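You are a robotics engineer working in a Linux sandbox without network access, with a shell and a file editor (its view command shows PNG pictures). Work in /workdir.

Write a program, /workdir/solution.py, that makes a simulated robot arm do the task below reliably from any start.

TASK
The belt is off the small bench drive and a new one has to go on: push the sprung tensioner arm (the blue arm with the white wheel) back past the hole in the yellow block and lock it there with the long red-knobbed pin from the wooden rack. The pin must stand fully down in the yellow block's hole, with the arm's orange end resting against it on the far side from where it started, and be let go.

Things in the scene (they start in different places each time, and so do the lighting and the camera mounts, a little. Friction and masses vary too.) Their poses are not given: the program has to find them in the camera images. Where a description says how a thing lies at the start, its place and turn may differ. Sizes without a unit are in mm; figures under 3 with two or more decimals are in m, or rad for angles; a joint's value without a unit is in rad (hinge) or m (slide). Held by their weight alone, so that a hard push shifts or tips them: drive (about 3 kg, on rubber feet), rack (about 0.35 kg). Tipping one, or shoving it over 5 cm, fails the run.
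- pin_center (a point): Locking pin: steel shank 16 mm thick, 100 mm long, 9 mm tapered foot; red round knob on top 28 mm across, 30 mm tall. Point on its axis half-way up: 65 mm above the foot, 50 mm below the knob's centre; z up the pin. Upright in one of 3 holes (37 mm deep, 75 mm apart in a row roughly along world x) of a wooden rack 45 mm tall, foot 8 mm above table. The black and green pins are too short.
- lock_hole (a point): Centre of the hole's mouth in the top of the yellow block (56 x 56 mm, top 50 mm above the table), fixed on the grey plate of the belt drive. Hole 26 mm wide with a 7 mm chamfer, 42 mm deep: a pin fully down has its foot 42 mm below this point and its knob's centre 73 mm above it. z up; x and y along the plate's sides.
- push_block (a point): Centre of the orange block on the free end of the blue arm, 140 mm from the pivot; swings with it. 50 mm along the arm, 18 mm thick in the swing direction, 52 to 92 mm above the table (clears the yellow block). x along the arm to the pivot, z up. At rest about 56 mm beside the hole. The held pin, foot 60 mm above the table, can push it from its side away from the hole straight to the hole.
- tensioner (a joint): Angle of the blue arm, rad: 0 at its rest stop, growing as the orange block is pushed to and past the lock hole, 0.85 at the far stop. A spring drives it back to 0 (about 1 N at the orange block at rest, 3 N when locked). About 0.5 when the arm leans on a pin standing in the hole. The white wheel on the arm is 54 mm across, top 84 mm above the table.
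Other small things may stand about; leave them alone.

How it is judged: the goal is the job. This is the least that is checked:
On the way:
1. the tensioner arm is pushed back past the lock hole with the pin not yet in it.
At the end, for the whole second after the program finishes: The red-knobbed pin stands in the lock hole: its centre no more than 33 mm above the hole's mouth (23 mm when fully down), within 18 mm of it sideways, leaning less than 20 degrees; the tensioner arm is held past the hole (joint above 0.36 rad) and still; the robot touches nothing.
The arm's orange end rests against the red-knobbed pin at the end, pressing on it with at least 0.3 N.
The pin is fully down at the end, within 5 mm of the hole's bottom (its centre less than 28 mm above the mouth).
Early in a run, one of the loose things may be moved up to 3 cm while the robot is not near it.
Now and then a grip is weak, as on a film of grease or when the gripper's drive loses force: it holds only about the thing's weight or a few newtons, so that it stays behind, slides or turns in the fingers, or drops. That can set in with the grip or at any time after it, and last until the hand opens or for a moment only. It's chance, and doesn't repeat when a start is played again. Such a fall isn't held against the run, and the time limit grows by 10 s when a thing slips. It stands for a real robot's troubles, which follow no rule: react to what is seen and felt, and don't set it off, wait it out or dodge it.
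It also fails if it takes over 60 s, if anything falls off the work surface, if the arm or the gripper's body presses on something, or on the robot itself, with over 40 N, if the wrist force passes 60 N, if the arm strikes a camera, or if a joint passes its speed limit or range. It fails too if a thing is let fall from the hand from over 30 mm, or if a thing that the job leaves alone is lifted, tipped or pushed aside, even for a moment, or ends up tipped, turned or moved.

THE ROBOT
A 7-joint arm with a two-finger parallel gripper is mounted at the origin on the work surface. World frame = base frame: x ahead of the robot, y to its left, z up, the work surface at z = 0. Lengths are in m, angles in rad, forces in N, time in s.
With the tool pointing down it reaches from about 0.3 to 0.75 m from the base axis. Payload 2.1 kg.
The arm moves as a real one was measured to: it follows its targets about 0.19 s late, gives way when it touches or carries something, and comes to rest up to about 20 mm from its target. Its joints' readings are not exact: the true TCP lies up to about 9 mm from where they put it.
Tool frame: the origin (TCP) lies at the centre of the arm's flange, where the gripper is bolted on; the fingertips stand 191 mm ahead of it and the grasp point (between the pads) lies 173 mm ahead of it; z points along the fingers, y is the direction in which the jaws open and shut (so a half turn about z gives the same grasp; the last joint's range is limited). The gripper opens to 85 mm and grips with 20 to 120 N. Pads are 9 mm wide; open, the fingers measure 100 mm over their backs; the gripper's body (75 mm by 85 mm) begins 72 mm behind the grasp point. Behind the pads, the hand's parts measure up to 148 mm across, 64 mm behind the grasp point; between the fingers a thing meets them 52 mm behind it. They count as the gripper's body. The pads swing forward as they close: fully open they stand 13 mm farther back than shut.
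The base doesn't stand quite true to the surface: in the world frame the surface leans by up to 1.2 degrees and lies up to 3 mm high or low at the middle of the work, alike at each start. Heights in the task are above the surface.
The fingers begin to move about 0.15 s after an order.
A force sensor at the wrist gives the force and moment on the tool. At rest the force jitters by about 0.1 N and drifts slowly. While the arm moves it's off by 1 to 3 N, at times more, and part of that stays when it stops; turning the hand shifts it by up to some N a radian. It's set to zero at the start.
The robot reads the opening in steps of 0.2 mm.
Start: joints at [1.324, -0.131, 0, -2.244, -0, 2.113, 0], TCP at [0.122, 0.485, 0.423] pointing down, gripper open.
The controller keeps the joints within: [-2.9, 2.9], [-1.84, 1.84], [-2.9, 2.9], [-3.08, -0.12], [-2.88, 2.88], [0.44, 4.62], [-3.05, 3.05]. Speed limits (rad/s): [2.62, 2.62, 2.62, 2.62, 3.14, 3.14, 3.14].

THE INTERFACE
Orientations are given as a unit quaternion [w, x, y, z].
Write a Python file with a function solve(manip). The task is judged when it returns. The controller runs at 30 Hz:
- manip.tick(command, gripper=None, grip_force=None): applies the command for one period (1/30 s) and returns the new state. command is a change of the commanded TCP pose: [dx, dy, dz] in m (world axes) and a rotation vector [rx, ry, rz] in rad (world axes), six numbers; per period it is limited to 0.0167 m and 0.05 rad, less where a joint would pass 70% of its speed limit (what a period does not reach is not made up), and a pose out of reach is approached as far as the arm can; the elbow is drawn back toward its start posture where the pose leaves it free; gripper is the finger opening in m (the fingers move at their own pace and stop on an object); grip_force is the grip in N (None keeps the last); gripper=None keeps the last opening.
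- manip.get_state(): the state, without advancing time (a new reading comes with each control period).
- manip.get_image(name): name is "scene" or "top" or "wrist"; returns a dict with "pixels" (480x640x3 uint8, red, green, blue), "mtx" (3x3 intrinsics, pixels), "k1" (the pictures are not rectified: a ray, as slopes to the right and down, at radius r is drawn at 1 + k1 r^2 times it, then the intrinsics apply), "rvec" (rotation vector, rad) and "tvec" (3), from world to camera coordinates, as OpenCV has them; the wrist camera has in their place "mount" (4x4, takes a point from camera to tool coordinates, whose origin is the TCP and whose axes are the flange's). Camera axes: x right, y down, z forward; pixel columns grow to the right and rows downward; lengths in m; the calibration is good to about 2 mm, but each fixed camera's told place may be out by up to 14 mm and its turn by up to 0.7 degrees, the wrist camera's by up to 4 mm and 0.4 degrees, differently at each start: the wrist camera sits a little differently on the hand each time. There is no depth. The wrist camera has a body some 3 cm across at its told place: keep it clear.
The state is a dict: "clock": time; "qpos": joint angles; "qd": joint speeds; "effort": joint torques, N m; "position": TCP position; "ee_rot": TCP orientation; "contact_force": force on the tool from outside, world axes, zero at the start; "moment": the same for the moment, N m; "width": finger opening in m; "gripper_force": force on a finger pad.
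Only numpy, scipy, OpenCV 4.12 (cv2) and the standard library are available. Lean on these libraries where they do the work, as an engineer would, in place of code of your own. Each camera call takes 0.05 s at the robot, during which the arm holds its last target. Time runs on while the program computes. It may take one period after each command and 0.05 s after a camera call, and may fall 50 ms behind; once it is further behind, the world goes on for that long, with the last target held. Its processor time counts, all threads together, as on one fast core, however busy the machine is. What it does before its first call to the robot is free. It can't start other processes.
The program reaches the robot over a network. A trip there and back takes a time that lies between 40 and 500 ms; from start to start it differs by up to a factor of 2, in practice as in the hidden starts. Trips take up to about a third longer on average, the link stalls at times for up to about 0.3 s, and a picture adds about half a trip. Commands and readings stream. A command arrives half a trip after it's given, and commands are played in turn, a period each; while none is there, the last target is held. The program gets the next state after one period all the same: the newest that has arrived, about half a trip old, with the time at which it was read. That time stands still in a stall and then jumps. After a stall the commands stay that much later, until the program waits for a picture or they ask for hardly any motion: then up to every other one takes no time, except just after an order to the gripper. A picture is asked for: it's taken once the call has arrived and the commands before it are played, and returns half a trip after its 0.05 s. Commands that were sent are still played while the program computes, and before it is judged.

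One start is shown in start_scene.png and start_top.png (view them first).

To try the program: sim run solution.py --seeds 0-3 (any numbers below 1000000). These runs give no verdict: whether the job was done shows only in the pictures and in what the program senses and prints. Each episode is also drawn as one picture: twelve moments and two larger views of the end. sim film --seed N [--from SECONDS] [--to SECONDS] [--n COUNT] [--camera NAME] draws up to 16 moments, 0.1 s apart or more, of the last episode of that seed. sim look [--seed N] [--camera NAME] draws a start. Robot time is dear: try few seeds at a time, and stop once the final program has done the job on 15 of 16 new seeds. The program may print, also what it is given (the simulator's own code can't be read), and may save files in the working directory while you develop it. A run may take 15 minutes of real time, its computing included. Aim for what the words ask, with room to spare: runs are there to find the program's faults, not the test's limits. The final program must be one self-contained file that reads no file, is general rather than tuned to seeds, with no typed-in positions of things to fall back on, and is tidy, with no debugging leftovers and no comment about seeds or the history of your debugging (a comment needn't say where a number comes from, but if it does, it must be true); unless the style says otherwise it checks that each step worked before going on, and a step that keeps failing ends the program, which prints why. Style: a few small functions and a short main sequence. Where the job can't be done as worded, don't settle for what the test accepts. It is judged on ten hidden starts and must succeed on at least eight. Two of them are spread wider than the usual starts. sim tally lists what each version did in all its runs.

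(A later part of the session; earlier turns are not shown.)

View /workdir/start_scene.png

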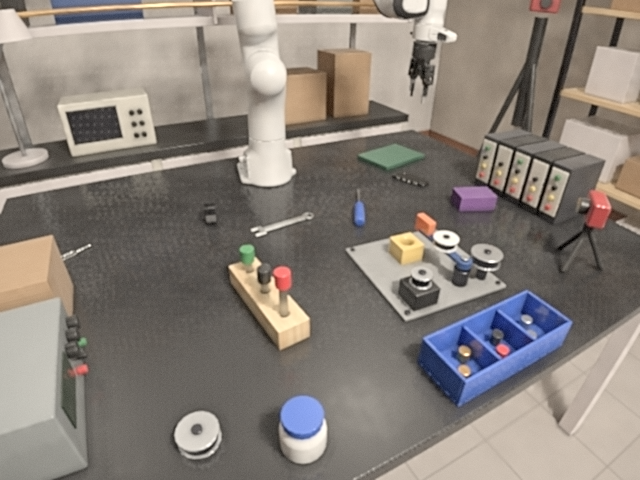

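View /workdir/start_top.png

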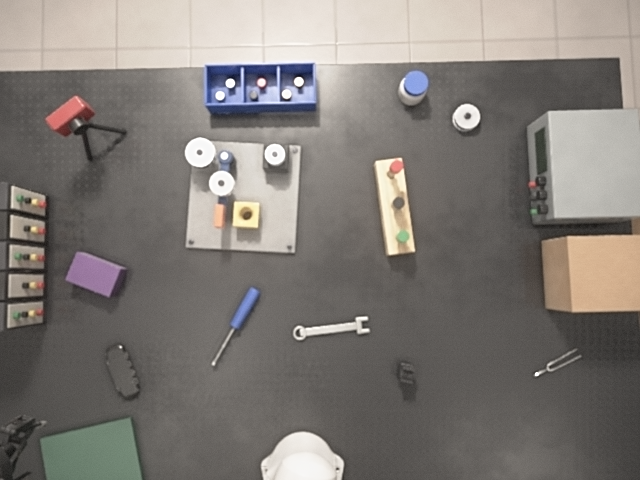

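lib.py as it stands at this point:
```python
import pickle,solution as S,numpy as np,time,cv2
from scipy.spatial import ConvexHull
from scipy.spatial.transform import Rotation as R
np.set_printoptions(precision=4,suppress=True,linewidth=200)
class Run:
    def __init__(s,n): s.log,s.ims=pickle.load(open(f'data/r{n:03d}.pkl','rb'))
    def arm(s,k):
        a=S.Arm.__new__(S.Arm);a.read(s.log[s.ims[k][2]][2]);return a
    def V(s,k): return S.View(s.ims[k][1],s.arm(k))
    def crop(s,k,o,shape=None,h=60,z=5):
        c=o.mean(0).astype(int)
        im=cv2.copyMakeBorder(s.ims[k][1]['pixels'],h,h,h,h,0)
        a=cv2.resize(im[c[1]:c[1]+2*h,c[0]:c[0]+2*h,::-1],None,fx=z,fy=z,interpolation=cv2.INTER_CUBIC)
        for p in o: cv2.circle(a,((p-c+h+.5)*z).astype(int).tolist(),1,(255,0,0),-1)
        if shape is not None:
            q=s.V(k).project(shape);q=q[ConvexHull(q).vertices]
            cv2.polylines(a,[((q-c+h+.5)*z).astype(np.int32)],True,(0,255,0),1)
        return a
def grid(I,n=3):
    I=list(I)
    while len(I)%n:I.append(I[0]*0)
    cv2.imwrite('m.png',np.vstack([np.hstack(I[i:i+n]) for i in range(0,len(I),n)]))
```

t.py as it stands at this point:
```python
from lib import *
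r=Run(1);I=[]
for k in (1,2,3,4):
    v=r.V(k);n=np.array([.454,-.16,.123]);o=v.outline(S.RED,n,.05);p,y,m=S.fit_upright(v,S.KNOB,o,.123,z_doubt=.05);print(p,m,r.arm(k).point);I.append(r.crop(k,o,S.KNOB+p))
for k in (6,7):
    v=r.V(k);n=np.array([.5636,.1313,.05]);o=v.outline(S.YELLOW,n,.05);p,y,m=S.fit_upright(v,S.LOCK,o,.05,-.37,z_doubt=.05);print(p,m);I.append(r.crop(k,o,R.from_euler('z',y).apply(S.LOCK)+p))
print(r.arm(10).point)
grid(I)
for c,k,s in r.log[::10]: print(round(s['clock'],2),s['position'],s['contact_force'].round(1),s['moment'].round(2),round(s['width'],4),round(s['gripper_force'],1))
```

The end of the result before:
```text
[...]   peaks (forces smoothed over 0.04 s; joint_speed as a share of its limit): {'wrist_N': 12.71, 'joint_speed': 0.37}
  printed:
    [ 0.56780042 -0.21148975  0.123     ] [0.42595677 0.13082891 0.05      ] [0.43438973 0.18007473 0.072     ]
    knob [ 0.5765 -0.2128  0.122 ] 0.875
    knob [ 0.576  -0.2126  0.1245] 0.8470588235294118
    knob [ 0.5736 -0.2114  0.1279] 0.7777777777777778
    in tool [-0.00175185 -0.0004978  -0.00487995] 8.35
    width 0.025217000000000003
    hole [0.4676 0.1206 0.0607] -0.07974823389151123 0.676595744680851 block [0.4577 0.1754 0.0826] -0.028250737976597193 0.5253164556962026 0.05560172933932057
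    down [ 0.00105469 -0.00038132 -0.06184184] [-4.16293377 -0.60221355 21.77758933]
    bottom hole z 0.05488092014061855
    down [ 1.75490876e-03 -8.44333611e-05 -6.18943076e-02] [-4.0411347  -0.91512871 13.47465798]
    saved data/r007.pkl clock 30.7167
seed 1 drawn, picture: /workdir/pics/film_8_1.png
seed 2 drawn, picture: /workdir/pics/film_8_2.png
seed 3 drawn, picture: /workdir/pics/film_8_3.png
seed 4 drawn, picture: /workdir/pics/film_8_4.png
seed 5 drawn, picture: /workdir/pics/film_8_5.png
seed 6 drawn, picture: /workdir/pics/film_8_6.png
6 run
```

```bash
cd /workdir; cat > t.py <<'E'
from lib import *
I=[]
for n in range(2,8):
    r=Run(n)
    I+= [r.ims[k][1]['pixels'][80:400,160:480,::-1] for k in (3,6,8,9,10,11)]
grid(I,6)
E
python3 t.py
```

View /workdir/m.png

View /workdir/pics/film_8_4.png

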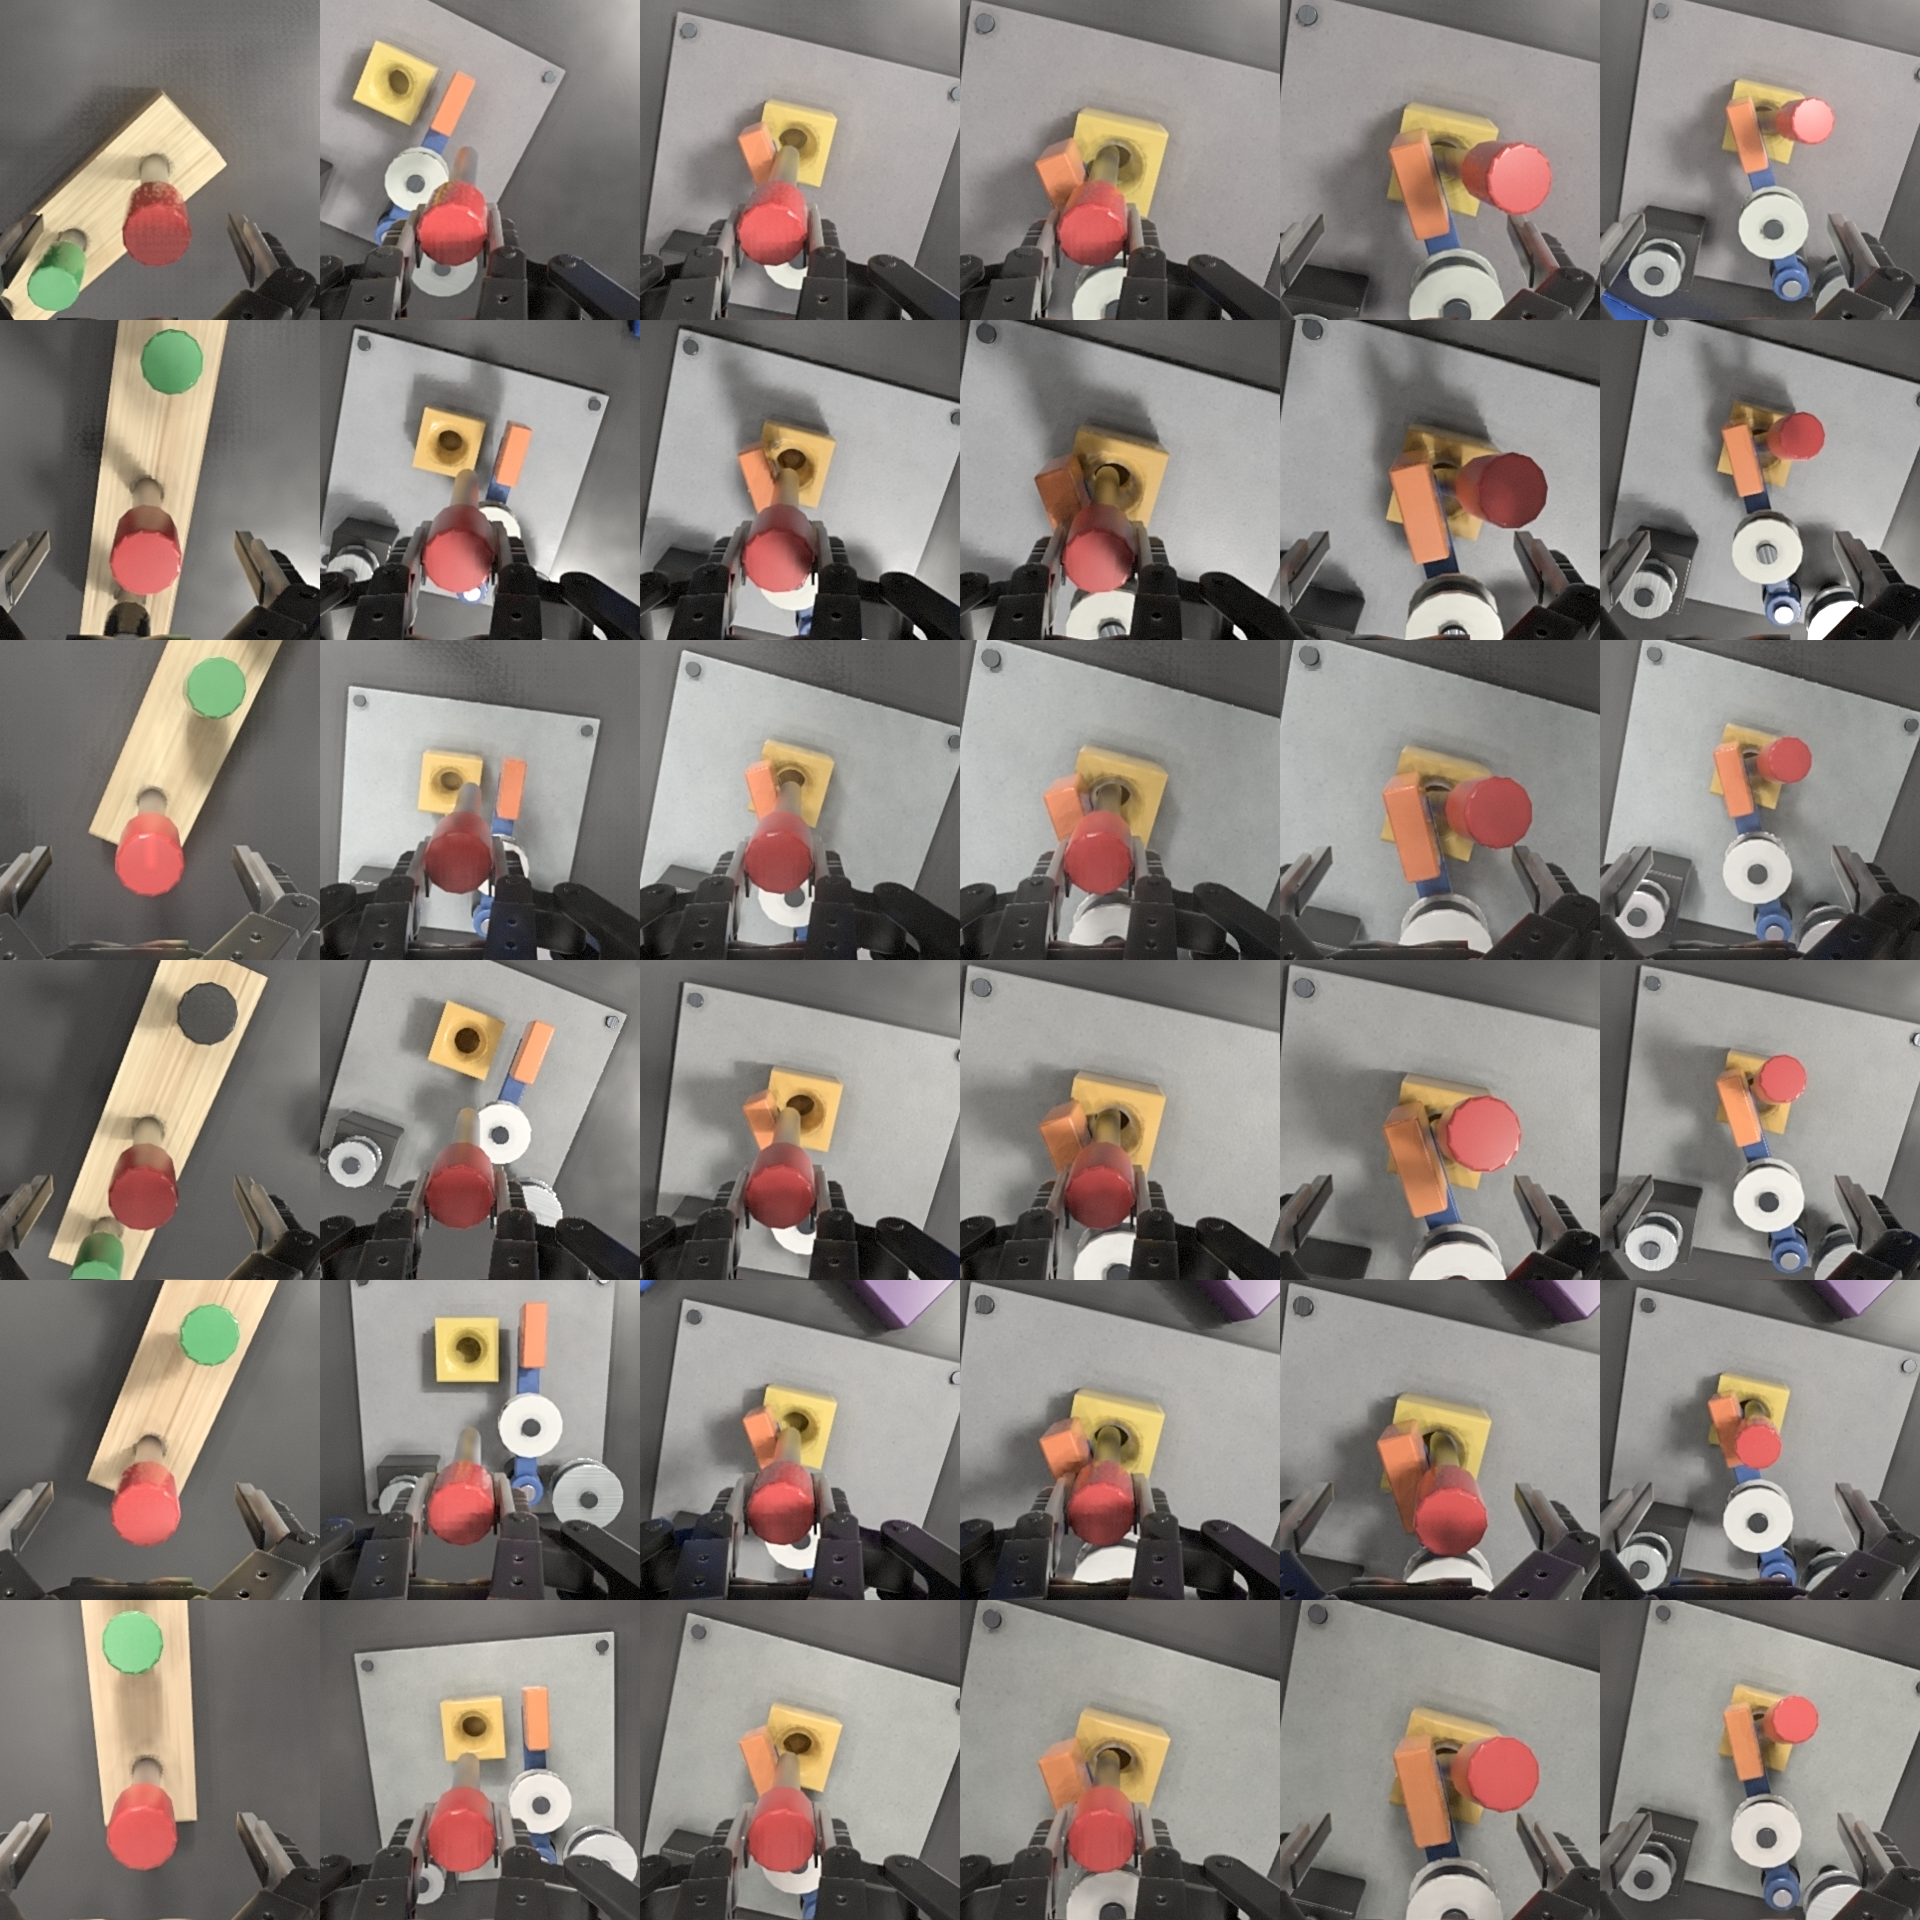

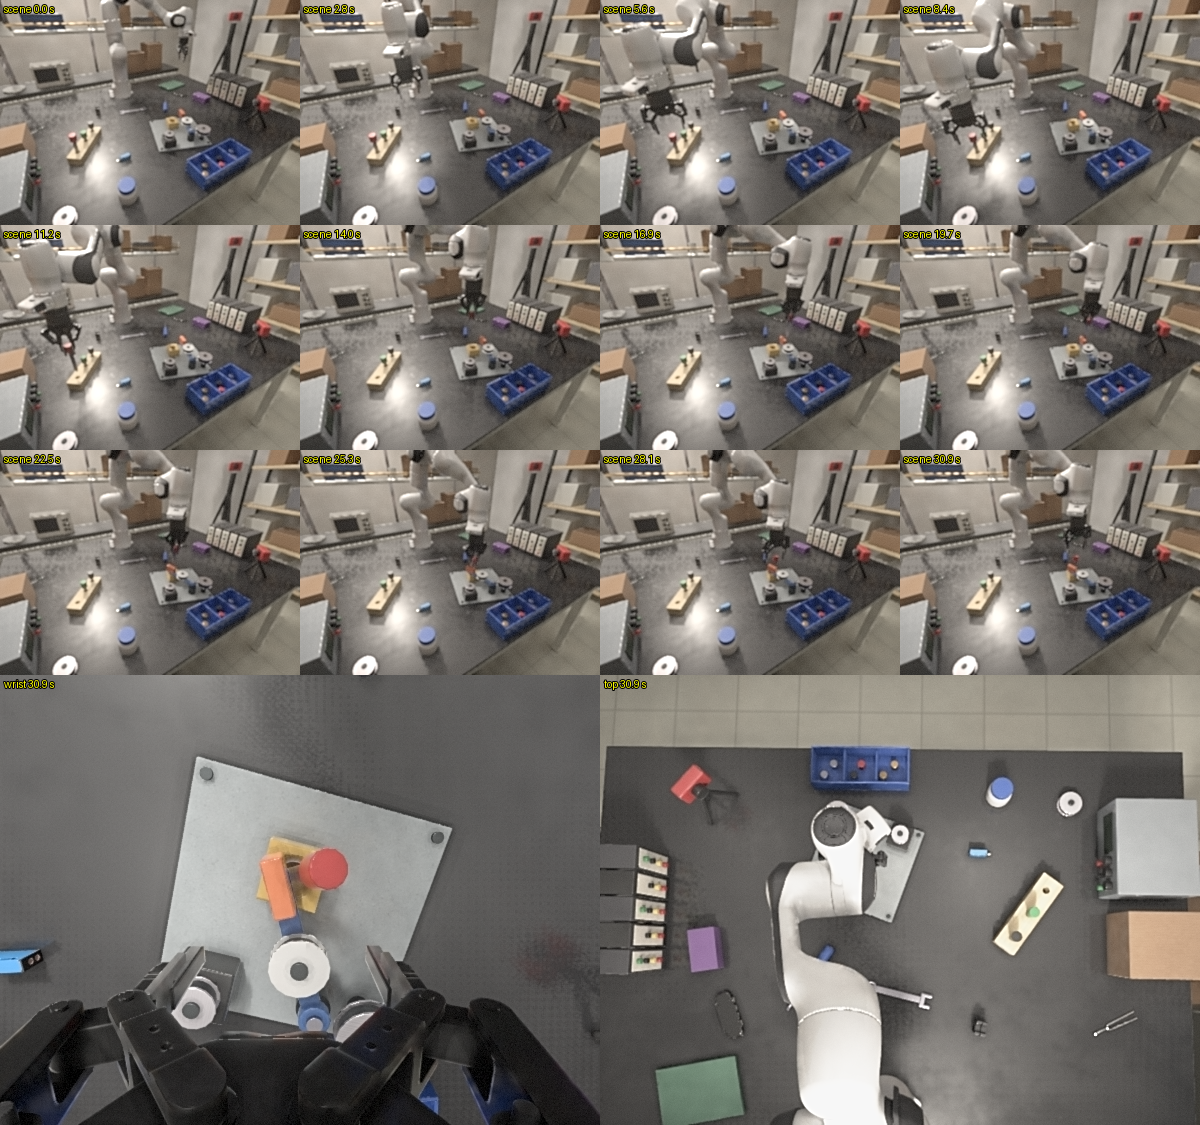

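```bash
cd /workdir; cat > t.py <<'E'
from lib import *
from scipy import ndimage
H={1:(.564,.13,.056),2:(.5918,.081,.055),3:(.4484,.1302,.06),4:(.5898,.066,.056),5:(.4807,-.0059,.054),6:(.4431,.2672,.058),7:(.4676,.1206,.06)}
B={1:(.5725,.187),2:(.5582,.1299),3:(.4301,.1823),4:(.5927,.1214),5:(.4869,.0495),6:(.4397,.3217),7:(.4577,.1754)}
def hc(v,p):
    u=v.project(p)[0].astype(int);l=v.lab[u[1]-1:u[1]+2,u[0]-1:u[0]+2].mean((0,1));return f"L{l[0]:.0f} h{np.degrees(np.arctan2(l[2],l[1])):.0f} c{np.hypot(l[1],l[2]):.0f}"
def shank(v,knob,down):
    # score
    s=np.linspace(.02,.115,20);rad=np.interp(s,[.106,.115],[.008,.005])
    c=knob+s[:,None]*down;side=S.unit(np.cross(down,knob-v.eye))
    tot=0
    for sg in(-1,1):
        e=c+sg*rad[:,None]*side
        a=v.project(e+.0012*side);b=v.project(e-.0012*side)
        g=np.linalg.norm(smp(v,a)-smp(v,b),axis=1)
        ln=np.linalg.norm(np.gradient(v.project(e),axis=0),axis=1)
        tot+=((np.minimum(g,20)-10)*ln).sum()
    fw=S.unit(np.cross(side,down));fw*=np.sign(fw@(v.eye-knob))
    ang=np.linspace(-1,1,7)[:,None];e=knob+.115*down+.005*(np.cos(ang)*fw+np.sin(ang)*side)
    p=v.project(e);n=p-v.project(knob+.113*down);n/=np.linalg.norm(n,axis=1,keepdims=True)
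    g=np.linalg.norm(smp(v,p+1.5*n)-smp(v,p-1.5*n),axis=1)
    return tot+((np.minimum(g,20)-10)*4).sum()
def smp(v,p): return cv2.remap(v.lab,p[None].astype(np.float32),None,cv2.INTER_LINEAR)[0]
I=[]
for n in range(1,8):
    r=Run(n);v=r.V(6);h=np.array(H[n])
    print(n,'Y',[hc(v,h+[.022*np.cos(a),.022*np.sin(a),0]) for a in(0,2,4)],'O',hc(v,np.r_[B[n],.095]),'plate',hc(v,h+[-.05,0,-.04]))
    for k in (4,5,6,7,8):
        v=r.V(k);a=r.arm(k);o=v.outline(S.RED,a.point,.02);p,_,m=S.fit_upright(v,S.KNOB,o,a.point[2]+.003,z_doubt=.001)
        ph=np.radians(np.arange(-20,21));sc=[shank(v,p,a.rot.apply([-np.sin(f),0,np.cos(f)])) for f in ph]
        print('   ',k,a.rot.inv().apply(p-a.point)*1000,round(m,2),'rim',np.sort(o[:,1])[-12:].mean().round(1),'phi',np.degrees(ph[np.argmax(sc)]).round(),round(max(sc)),round(sc[20]),hc(v,p+[0,0,.015]))
        if k>4:
            im=cv2.resize(r.ims[k][1]['pixels'][200:360,250:370,::-1],None,fx=2,fy=2)
            q=(v.project(p+a.rot.apply([0,0,.115]))[0]-[250,200])*2;cv2.circle(im,q.astype(int).tolist(),2,(0,255,0),-1);I.append(im)
grid(I,8)
E
python3 t.py
```

View /workdir/m.png

```text
1 Y ['L215 h91 c46', 'L195 h91 c44', 'L213 h91 c44'] O L188 h55 c45 plate L179 h124 c4
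    4 [-1.5072 -0.0763 -5.7291] 0.63 rim 351.1 phi 0.0 903 903 L158 h28 c57
    5 [-1.3257 -0.6127 -4.8028] 0.69 rim 349.1 phi 1.0 977 832 L158 h28 c58
    6 [-0.9459 -0.4439 -4.2567] 0.58 rim 349.7 phi 1.0 937 726 L141 h28 c55
    7 [-1.1653 -0.439  -5.2944] 0.68 rim 350.7 phi 1.0 826 687 L145 h28 c57
    8 [-1.0436 -0.5134 -4.7488] 0.66 rim 350.5 phi 5.0 766 314 L139 h28 c55
2 Y ['L233 h94 c45', 'L197 h90 c43', 'L221 h93 c45'] O L195 h53 c45 plate L182 h58 c4
    4 [-2.8993  3.3051 -3.7617] 0.6 rim 345.0 phi -2.0 506 74 L102 h27 c34
    5 [-3.2362  3.0135 -4.2073] 0.57 rim 344.9 phi -3.0 150 116 L109 h27 c37
    6 [-3.2118  3.2593 -3.7265] 0.49 rim 344.5 phi -1.0 390 371 L143 h28 c57
    7 [-3.1198  3.3825 -3.7965] 0.63 rim 344.6 phi -13.0 302 197 L158 h28 c59
    8 [-3.0875  3.3267 -3.8774] 0.53 rim 344.5 phi 0.0 246 246 L159 h28 c57
3 Y ['L211 h83 c33', 'L201 h81 c42', 'L234 h91 c31'] O L197 h53 c44 plate L119 h84 c1
    4 [ 0.3631  1.0668 -4.0119] 0.57 rim 352.6 phi -1.0 807 595 L133 h27 c45
    5 [ 0.2937  1.0296 -4.0493] 0.55 rim 352.5 phi 1.0 942 702 L140 h27 c48
    6 [ 0.6233  1.2145 -3.3605] 0.52 rim 352.4 phi 1.0 879 817 L161 h27 c45
    7 [ 0.2567  1.2997 -4.2536] 0.62 rim 352.4 phi 1.0 968 785 L167 h26 c42
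    8 [ 0.2279  1.1727 -3.8369] 0.3 rim 351.5 phi 18.0 991 623 L154 h26 c43
4 Y ['L199 h81 c26', 'L213 h84 c43', 'L227 h87 c39'] O L183 h49 c44 plate L206 h119 c2
    4 [-7.8811  0.8752 -3.0513] 0.53 rim 332.6 phi -2.0 356 27 L153 h28 c52
    5 [-7.8831  0.8139 -2.9514] 0.5 rim 332.5 phi 7.0 631 289 L171 h27 c55
    6 [-7.6965  0.8865 -2.5522] 0.39 rim 332.8 phi -1.0 546 456 L92 h28 c33
    7 [-11.4875   1.6343  -4.4427] 0.14 rim 333.0 phi -3.0 33 -501 L98 h28 c39
    8 [-8.4493  1.1629 -3.4996] 0.33 rim 332.9 phi 7.0 391 89 L107 h28 c39
5 Y ['L217 h82 c44', 'L162 h80 c39', 'L216 h82 c43'] O L203 h59 c42 plate L184 h102 c3
    4 [-0.9472  0.0687 -2.9338] 0.72 rim 347.9 phi -2.0 616 317 L92 h28 c35
    5 [-1.3386 -0.1794 -3.7728] 0.67 rim 348.9 phi 0.0 688 688 L94 h28 c36
    6 [-1.6729  0.1364 -4.0051] 0.65 rim 347.6 phi 0.0 725 725 L87 h28 c36
    7 [-1.1548 -0.119  -3.2032] 0.68 rim 347.9 phi 0.0 782 782 L91 h28 c38
    8 [-1.8875  0.0448 -4.0029] 0.39 rim 347.8 phi 1.0 679 648 L90 h28 c37
6 Y ['L225 h92 c47', 'L217 h92 c46', 'L229 h92 c46'] O L197 h52 c43 plate L187 h87 c2
    4 [-2.5986 -0.1347 -2.5525] 0.51 rim 343.8 phi -2.0 931 433 L140 h28 c49
    5 [-2.6908 -0.1269 -2.643 ] 0.54 rim 344.2 phi 0.0 739 739 L148 h28 c51
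    6 [-2.4715 -0.0317 -2.661 ] 0.34 rim 344.4 phi 0.0 961 961 L152 h28 c53
    7 [-2.554  -0.0005 -2.5368] 0.56 rim 344.2 phi 0.0 877 877 L118 h28 c45
    8 [-2.6293  0.0168 -2.6533] 0.49 rim 344.0 phi 6.0 756 533 L101 h28 c40
7 Y ['L200 h84 c35', 'L215 h84 c47', 'L207 h84 c44'] O L197 h57 c47 plate L197 h101 c5
    4 [ 0.3035 -0.6284 -3.681 ] 0.61 rim 351.8 phi -2.0 636 250 L144 h28 c53
    5 [ 0.4299 -0.6861 -3.3835] 0.62 rim 351.9 phi 0.0 570 570 L138 h28 c51
    6 [ 0.5887 -0.2563 -3.4343] 0.54 rim 351.6 phi 16.0 621 601 L138 h29 c54
    7 [ 1.0442 -0.1933 -2.6141] 0.69 rim 351.8 phi -1.0 635 615 L146 h28 c55
    8 [ 0.4375 -0.1494 -3.403 ] 0.42 rim 351.6 phi 8.0 792 780 L131 h29 c50
```

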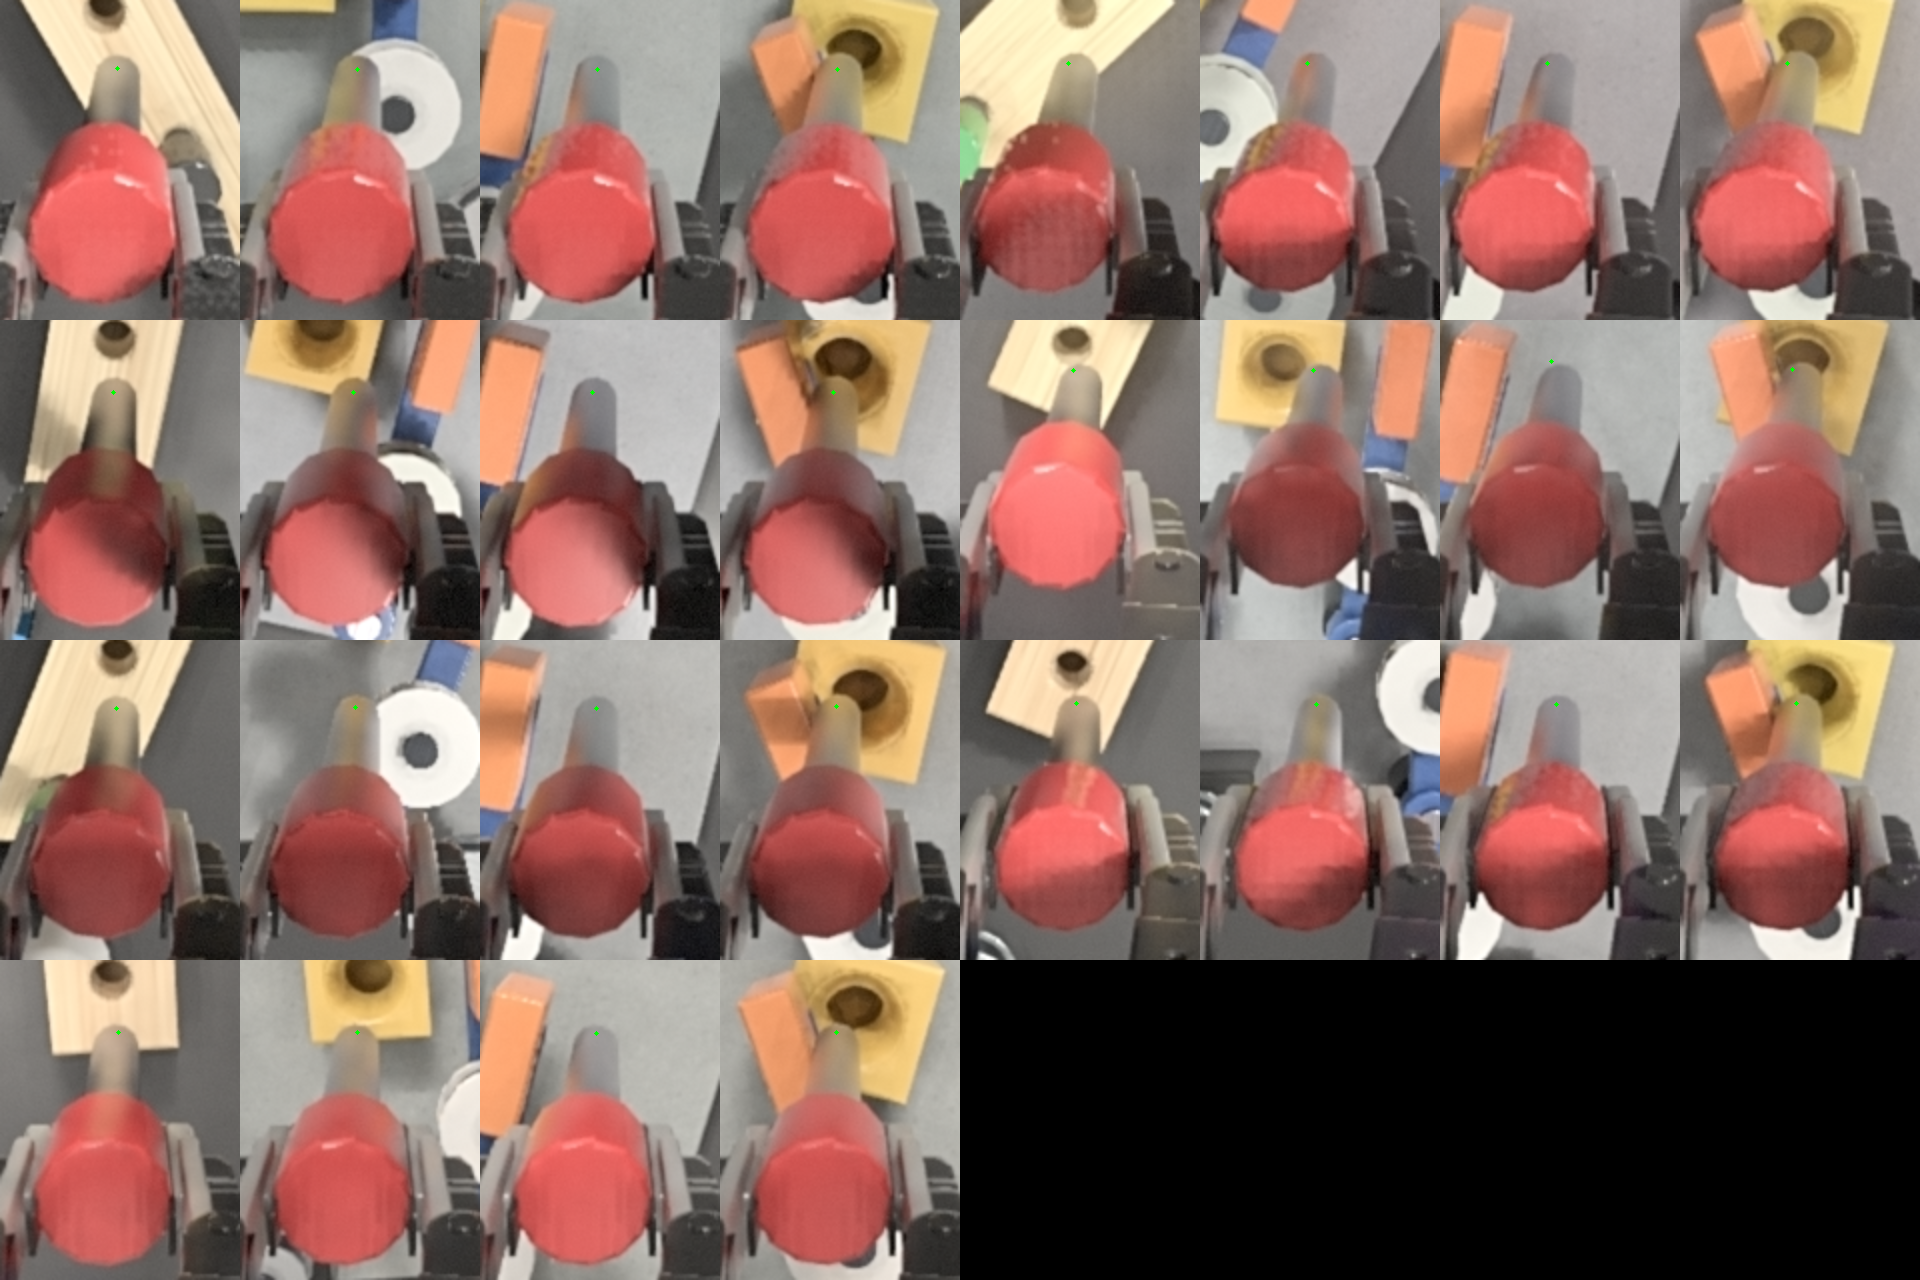

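```bash
cd /workdir; cat > t.py <<'E'
from lib import *
import matplotlib; matplotlib.use('Agg'); import matplotlib.pyplot as plt
E
python3 t.py 2>&1 | tail -1; cat > t.py <<'E'
from lib import *
for n in (4,2):
    r=Run(n);s0=r.log[0][2];P=np.array(s0['position']);Q=R.from_quat(s0['ee_rot'],scalar_first=True)
    for i,(c,k,s) in enumerate(r.log):
        P=P+c[:3];Q=R.from_rotvec(c[3:])*Q
        a=S.Arm.__new__(S.Arm);a.read(s)
        if i%4==0 and r.ims[2][2]-5<i<r.ims[3][2]+5: print(round(s['clock'],2),(P+Q.apply(S.GRASP))*1000//.1*.1,a.point*1000//.1*.1,(a.rot*Q.inv()).as_rotvec(),np.abs(s['qd']).max().round(3))
I=[]
for n in range(1,8):
    r=Run(n);k=10 if n==1 else 9
    a=r.arm(k);v=r.V(k);p0,_,m=S.fit_upright(v,S.KNOB,v.outline(S.RED,a.point,.02),a.point[2]+.003,z_doubt=.001)
    for kk in (k+1,k+2):
        v=r.V(kk);o=v.outline(S.RED,p0,.045);foot=p0-[0,0,.115];p=p0
        for it in range(3):
            ax=S.unit(p-foot) if it==0 else S.unit(np.r_[(p-foot)[:2]*1.2,.115]);sh=R.align_vectors([ax],[[0,0,1]])[0].apply(S.KNOB)
            p,_,m=S.fit_upright(v,sh,o,p0[2],z_doubt=.03)
        print(n,kk,(p-p0)*1000,round(m,2),'lean',np.degrees(np.arccos(ax[2])).round(1));I.append(r.crop(kk,o,sh+p,z=3))
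grid(I,5)
E
python3 t.py
```

View /workdir/m.png

```text
ModuleNotFoundError: No module named 'matplotlib'
5.2 [ 557.6 -417.7  168. ] [ 550.4 -408.9  166.3] [0.0175 0.0013 0.0164] 0.15
5.56 [ 557.6 -417.7  168. ] [ 553.8 -411.8  162.9] [0.0137 0.0018 0.0164] 0.078
5.7 [ 558.7 -419.2  164.4] [ 554.1 -412.5  163.4] [0.0156 0.0005 0.018 ] 0.019
5.82 [ 559.8 -420.6  155.6] [ 554.1 -412.5  163.2] [0.0172 0.0011 0.0202] 0.07
5.97 [ 560.9 -422.1  145.6] [ 554.4 -412.6  162. ] [0.0187 0.0017 0.0209] 0.113
6.1 [ 561.9 -423.4  135.6] [ 555.3 -413.9  157.4] [0.0185 0.0006 0.0206] 0.113
6.23 [ 562.6 -424.4  125.7] [ 556.4 -415.5  148.2] [0.0181 0.001  0.02  ] 0.137
6.36 [ 563.  -424.9  119.3] [ 557.3 -416.9  137.8] [0.0174 0.0023 0.0196] 0.143
6.48 [ 563.2 -425.   118.2] [ 558.1 -418.2  127.7] [0.0161 0.0035 0.0186] 0.131
6.62 [ 563.2 -425.   118.2] [ 558.8 -419.1  118.5] [0.0147 0.0049 0.0171] 0.084
6.76 [ 563.2 -425.   118.2] [ 559.  -419.3  114.8] [0.0142 0.0058 0.0164] 0.074
6.9 [ 563.2 -425.   118.2] [ 559.2 -419.6  114.4] [0.0135 0.0054 0.0161] 0.066
7.03 [ 563.  -424.5  119.2] [ 559.2 -419.7  113.9] [0.0136 0.006  0.0166] 0.065
7.16 [ 562.8 -424.   120.4] [ 559.2 -419.8  113.5] [0.0139 0.0068 0.017 ] 0.06
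7.28 [ 562.6 -423.5  121.6] [ 559.3 -419.9  113.3] [0.0139 0.0073 0.017 ] 0.057
7.42 [ 562.3 -423.   122.9] [ 559.7 -419.9  113.3] [0.0137 0.0077 0.017 ] 0.053
7.57 [ 561.9 -422.5  124.1] [ 560.2 -419.9  113.4] [0.0132 0.0079 0.0169] 0.049
7.7 [ 561.4 -422.   125.3] [ 560.6 -419.9  113.9] [0.0128 0.008  0.0167] 0.046
7.83 [ 560.8 -421.4  126.4] [ 560.9 -419.9  114.8] [0.0122 0.0075 0.0165] 0.045
7.95 [ 560.1 -420.9  127.1] [ 561.2 -420.1  116.1] [0.0113 0.0062 0.0164] 0.043
8.09 [ 559.3 -420.3  127.4] [ 561.6 -420.3  117.7] [0.01   0.0045 0.0161] 0.041
8.22 [ 558.5 -419.7  127.4] [ 561.9 -420.5  118.8] [0.009  0.003  0.0158] 0.038
8.35 [ 557.5 -419.   127.1] [ 562.  -420.6  119.5] [0.0084 0.0019 0.0156] 0.037
8.71 [ 557.3 -418.8  127. ] [ 562.  -420.7  119.7] [0.0086 0.0014 0.0152] 0.012
4.53 [ 519.  -285.4  168. ] [ 507.4 -279.6  166.4] [-0.0004  0.0175 -0.0158] 0.194
4.87 [ 519.4 -285.7  167.6] [ 512.8 -280.3  163.7] [ 0.0043  0.0147 -0.014 ] 0.086
5.0 [ 521.2 -286.9  162.5] [ 513.2 -280.9  164. ] [ 0.0056  0.0149 -0.0167] 0.045
5.12 [ 522.9 -288.   152.6] [ 513.6 -280.5  163.7] [ 0.0086  0.0156 -0.0185] 0.129
5.27 [ 524.5 -289.2  142.4] [ 514.8 -280.4  162. ] [ 0.0117  0.0135 -0.02  ] 0.153
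5.39 [ 525.7 -290.3  132.1] [ 516.5 -281.6  156.7] [ 0.0112  0.0117 -0.022 ] 0.163
5.53 [ 526.4 -290.9  123. ] [ 518.3 -283.4  146.1] [ 0.0084  0.0129 -0.0227] 0.17
5.66 [ 526.6 -291.1  119.3] [ 519.6 -284.9  135.3] [ 0.0059  0.0155 -0.0226] 0.168
5.79 [ 526.6 -291.1  119.3] [ 520.7 -286.   124.7] [ 0.0041  0.0171 -0.0207] 0.138
5.93 [ 526.6 -291.1  119.3] [ 521.3 -286.2  117.9] [ 0.0053  0.0176 -0.0201] 0.115
6.07 [ 526.6 -291.1  119.3] [ 521.8 -285.8  116.5] [ 0.0084  0.0155 -0.0204] 0.098
6.19 [ 526.3 -291.   119.7] [ 522.2 -285.6  116. ] [ 0.0117  0.0137 -0.0215] 0.094
6.33 [ 525.7 -290.8  120.7] [ 522.6 -285.3  115.4] [ 0.0157  0.0125 -0.0228] 0.092
6.47 [ 525.  -290.6  121.7] [ 522.7 -285.3  115. ] [ 0.0175  0.0125 -0.0214] 0.085
6.6 [ 524.2 -290.5  122.9] [ 522.7 -285.7  114.6] [ 0.018   0.013  -0.0187] 0.079
6.73 [ 523.5 -290.1  124.1] [ 522.6 -286.   114.3] [ 0.0181  0.0137 -0.0153] 0.073
6.87 [ 522.8 -289.7  125.5] [ 522.5 -286.4  114.3] [ 0.0182  0.0145 -0.0115] 0.069
7.0 [ 522.2 -289.2  126.7] [ 522.6 -286.8  115.3] [ 0.0181  0.014  -0.0075] 0.066
7.12 [ 521.4 -288.7  127.6] [ 523.1 -287.1  116.9] [ 0.0176  0.0122 -0.0033] 0.063
7.27 [ 520.5 -288.   128. ] [ 523.6 -287.3  118.6] [0.0169 0.0097 0.0014] 0.059
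7.4 [ 519.5 -287.3  128.1] [ 524.  -287.5  120. ] [0.0164 0.0076 0.0059] 0.056
7.53 [ 518.4 -286.5  127.8] [ 524.2 -287.6  120.7] [0.0162 0.006  0.0106] 0.055
7.87 [ 517.5 -285.9  127.5] [ 522.1 -286.3  120.4] [0.018  0.0081 0.0143] 0.034
7.99 [ 517.5 -285.9  127.5] [ 521.3 -285.7  120.2] [0.0186 0.0089 0.0138] 0.012
1 11 [-19.4398  25.6232  -8.7781] 0.8 lean 18.3
1 12 [-18.2724  22.5774 -12.5369] 0.74 lean 16.5
2 10 [-33.0148  19.344  -10.1897] 0.63 lean 21.8
2 11 [-31.9419  17.0958 -15.6177] 0.75 lean 20.7
3 10 [-33.0182  16.5296  -4.3821] 0.98 lean 20.9
3 11 [-32.1249  14.779   -9.1434] 0.91 lean 20.1
4 10 [-15.0229  27.2845  -7.6352] 0.83 lean 18.0
4 11 [-14.2541  25.4241  -9.3223] 0.82 lean 16.9
5 10 [-23.513   19.289   -4.7674] 0.74 lean 17.3
5 11 [-23.7494  17.7362  -2.2279] 0.82 lean 16.6
6 10 [-4.5415  8.8295  0.0636] 0.66 lean 5.9
6 11 [-5.0718  6.7823  9.3116] 0.43 lean 4.9
7 10 [-28.665   17.3403  -4.6232] 0.78 lean 19.0
7 11 [-27.9293  15.3566  -7.2353] 0.87 lean 18.1
```

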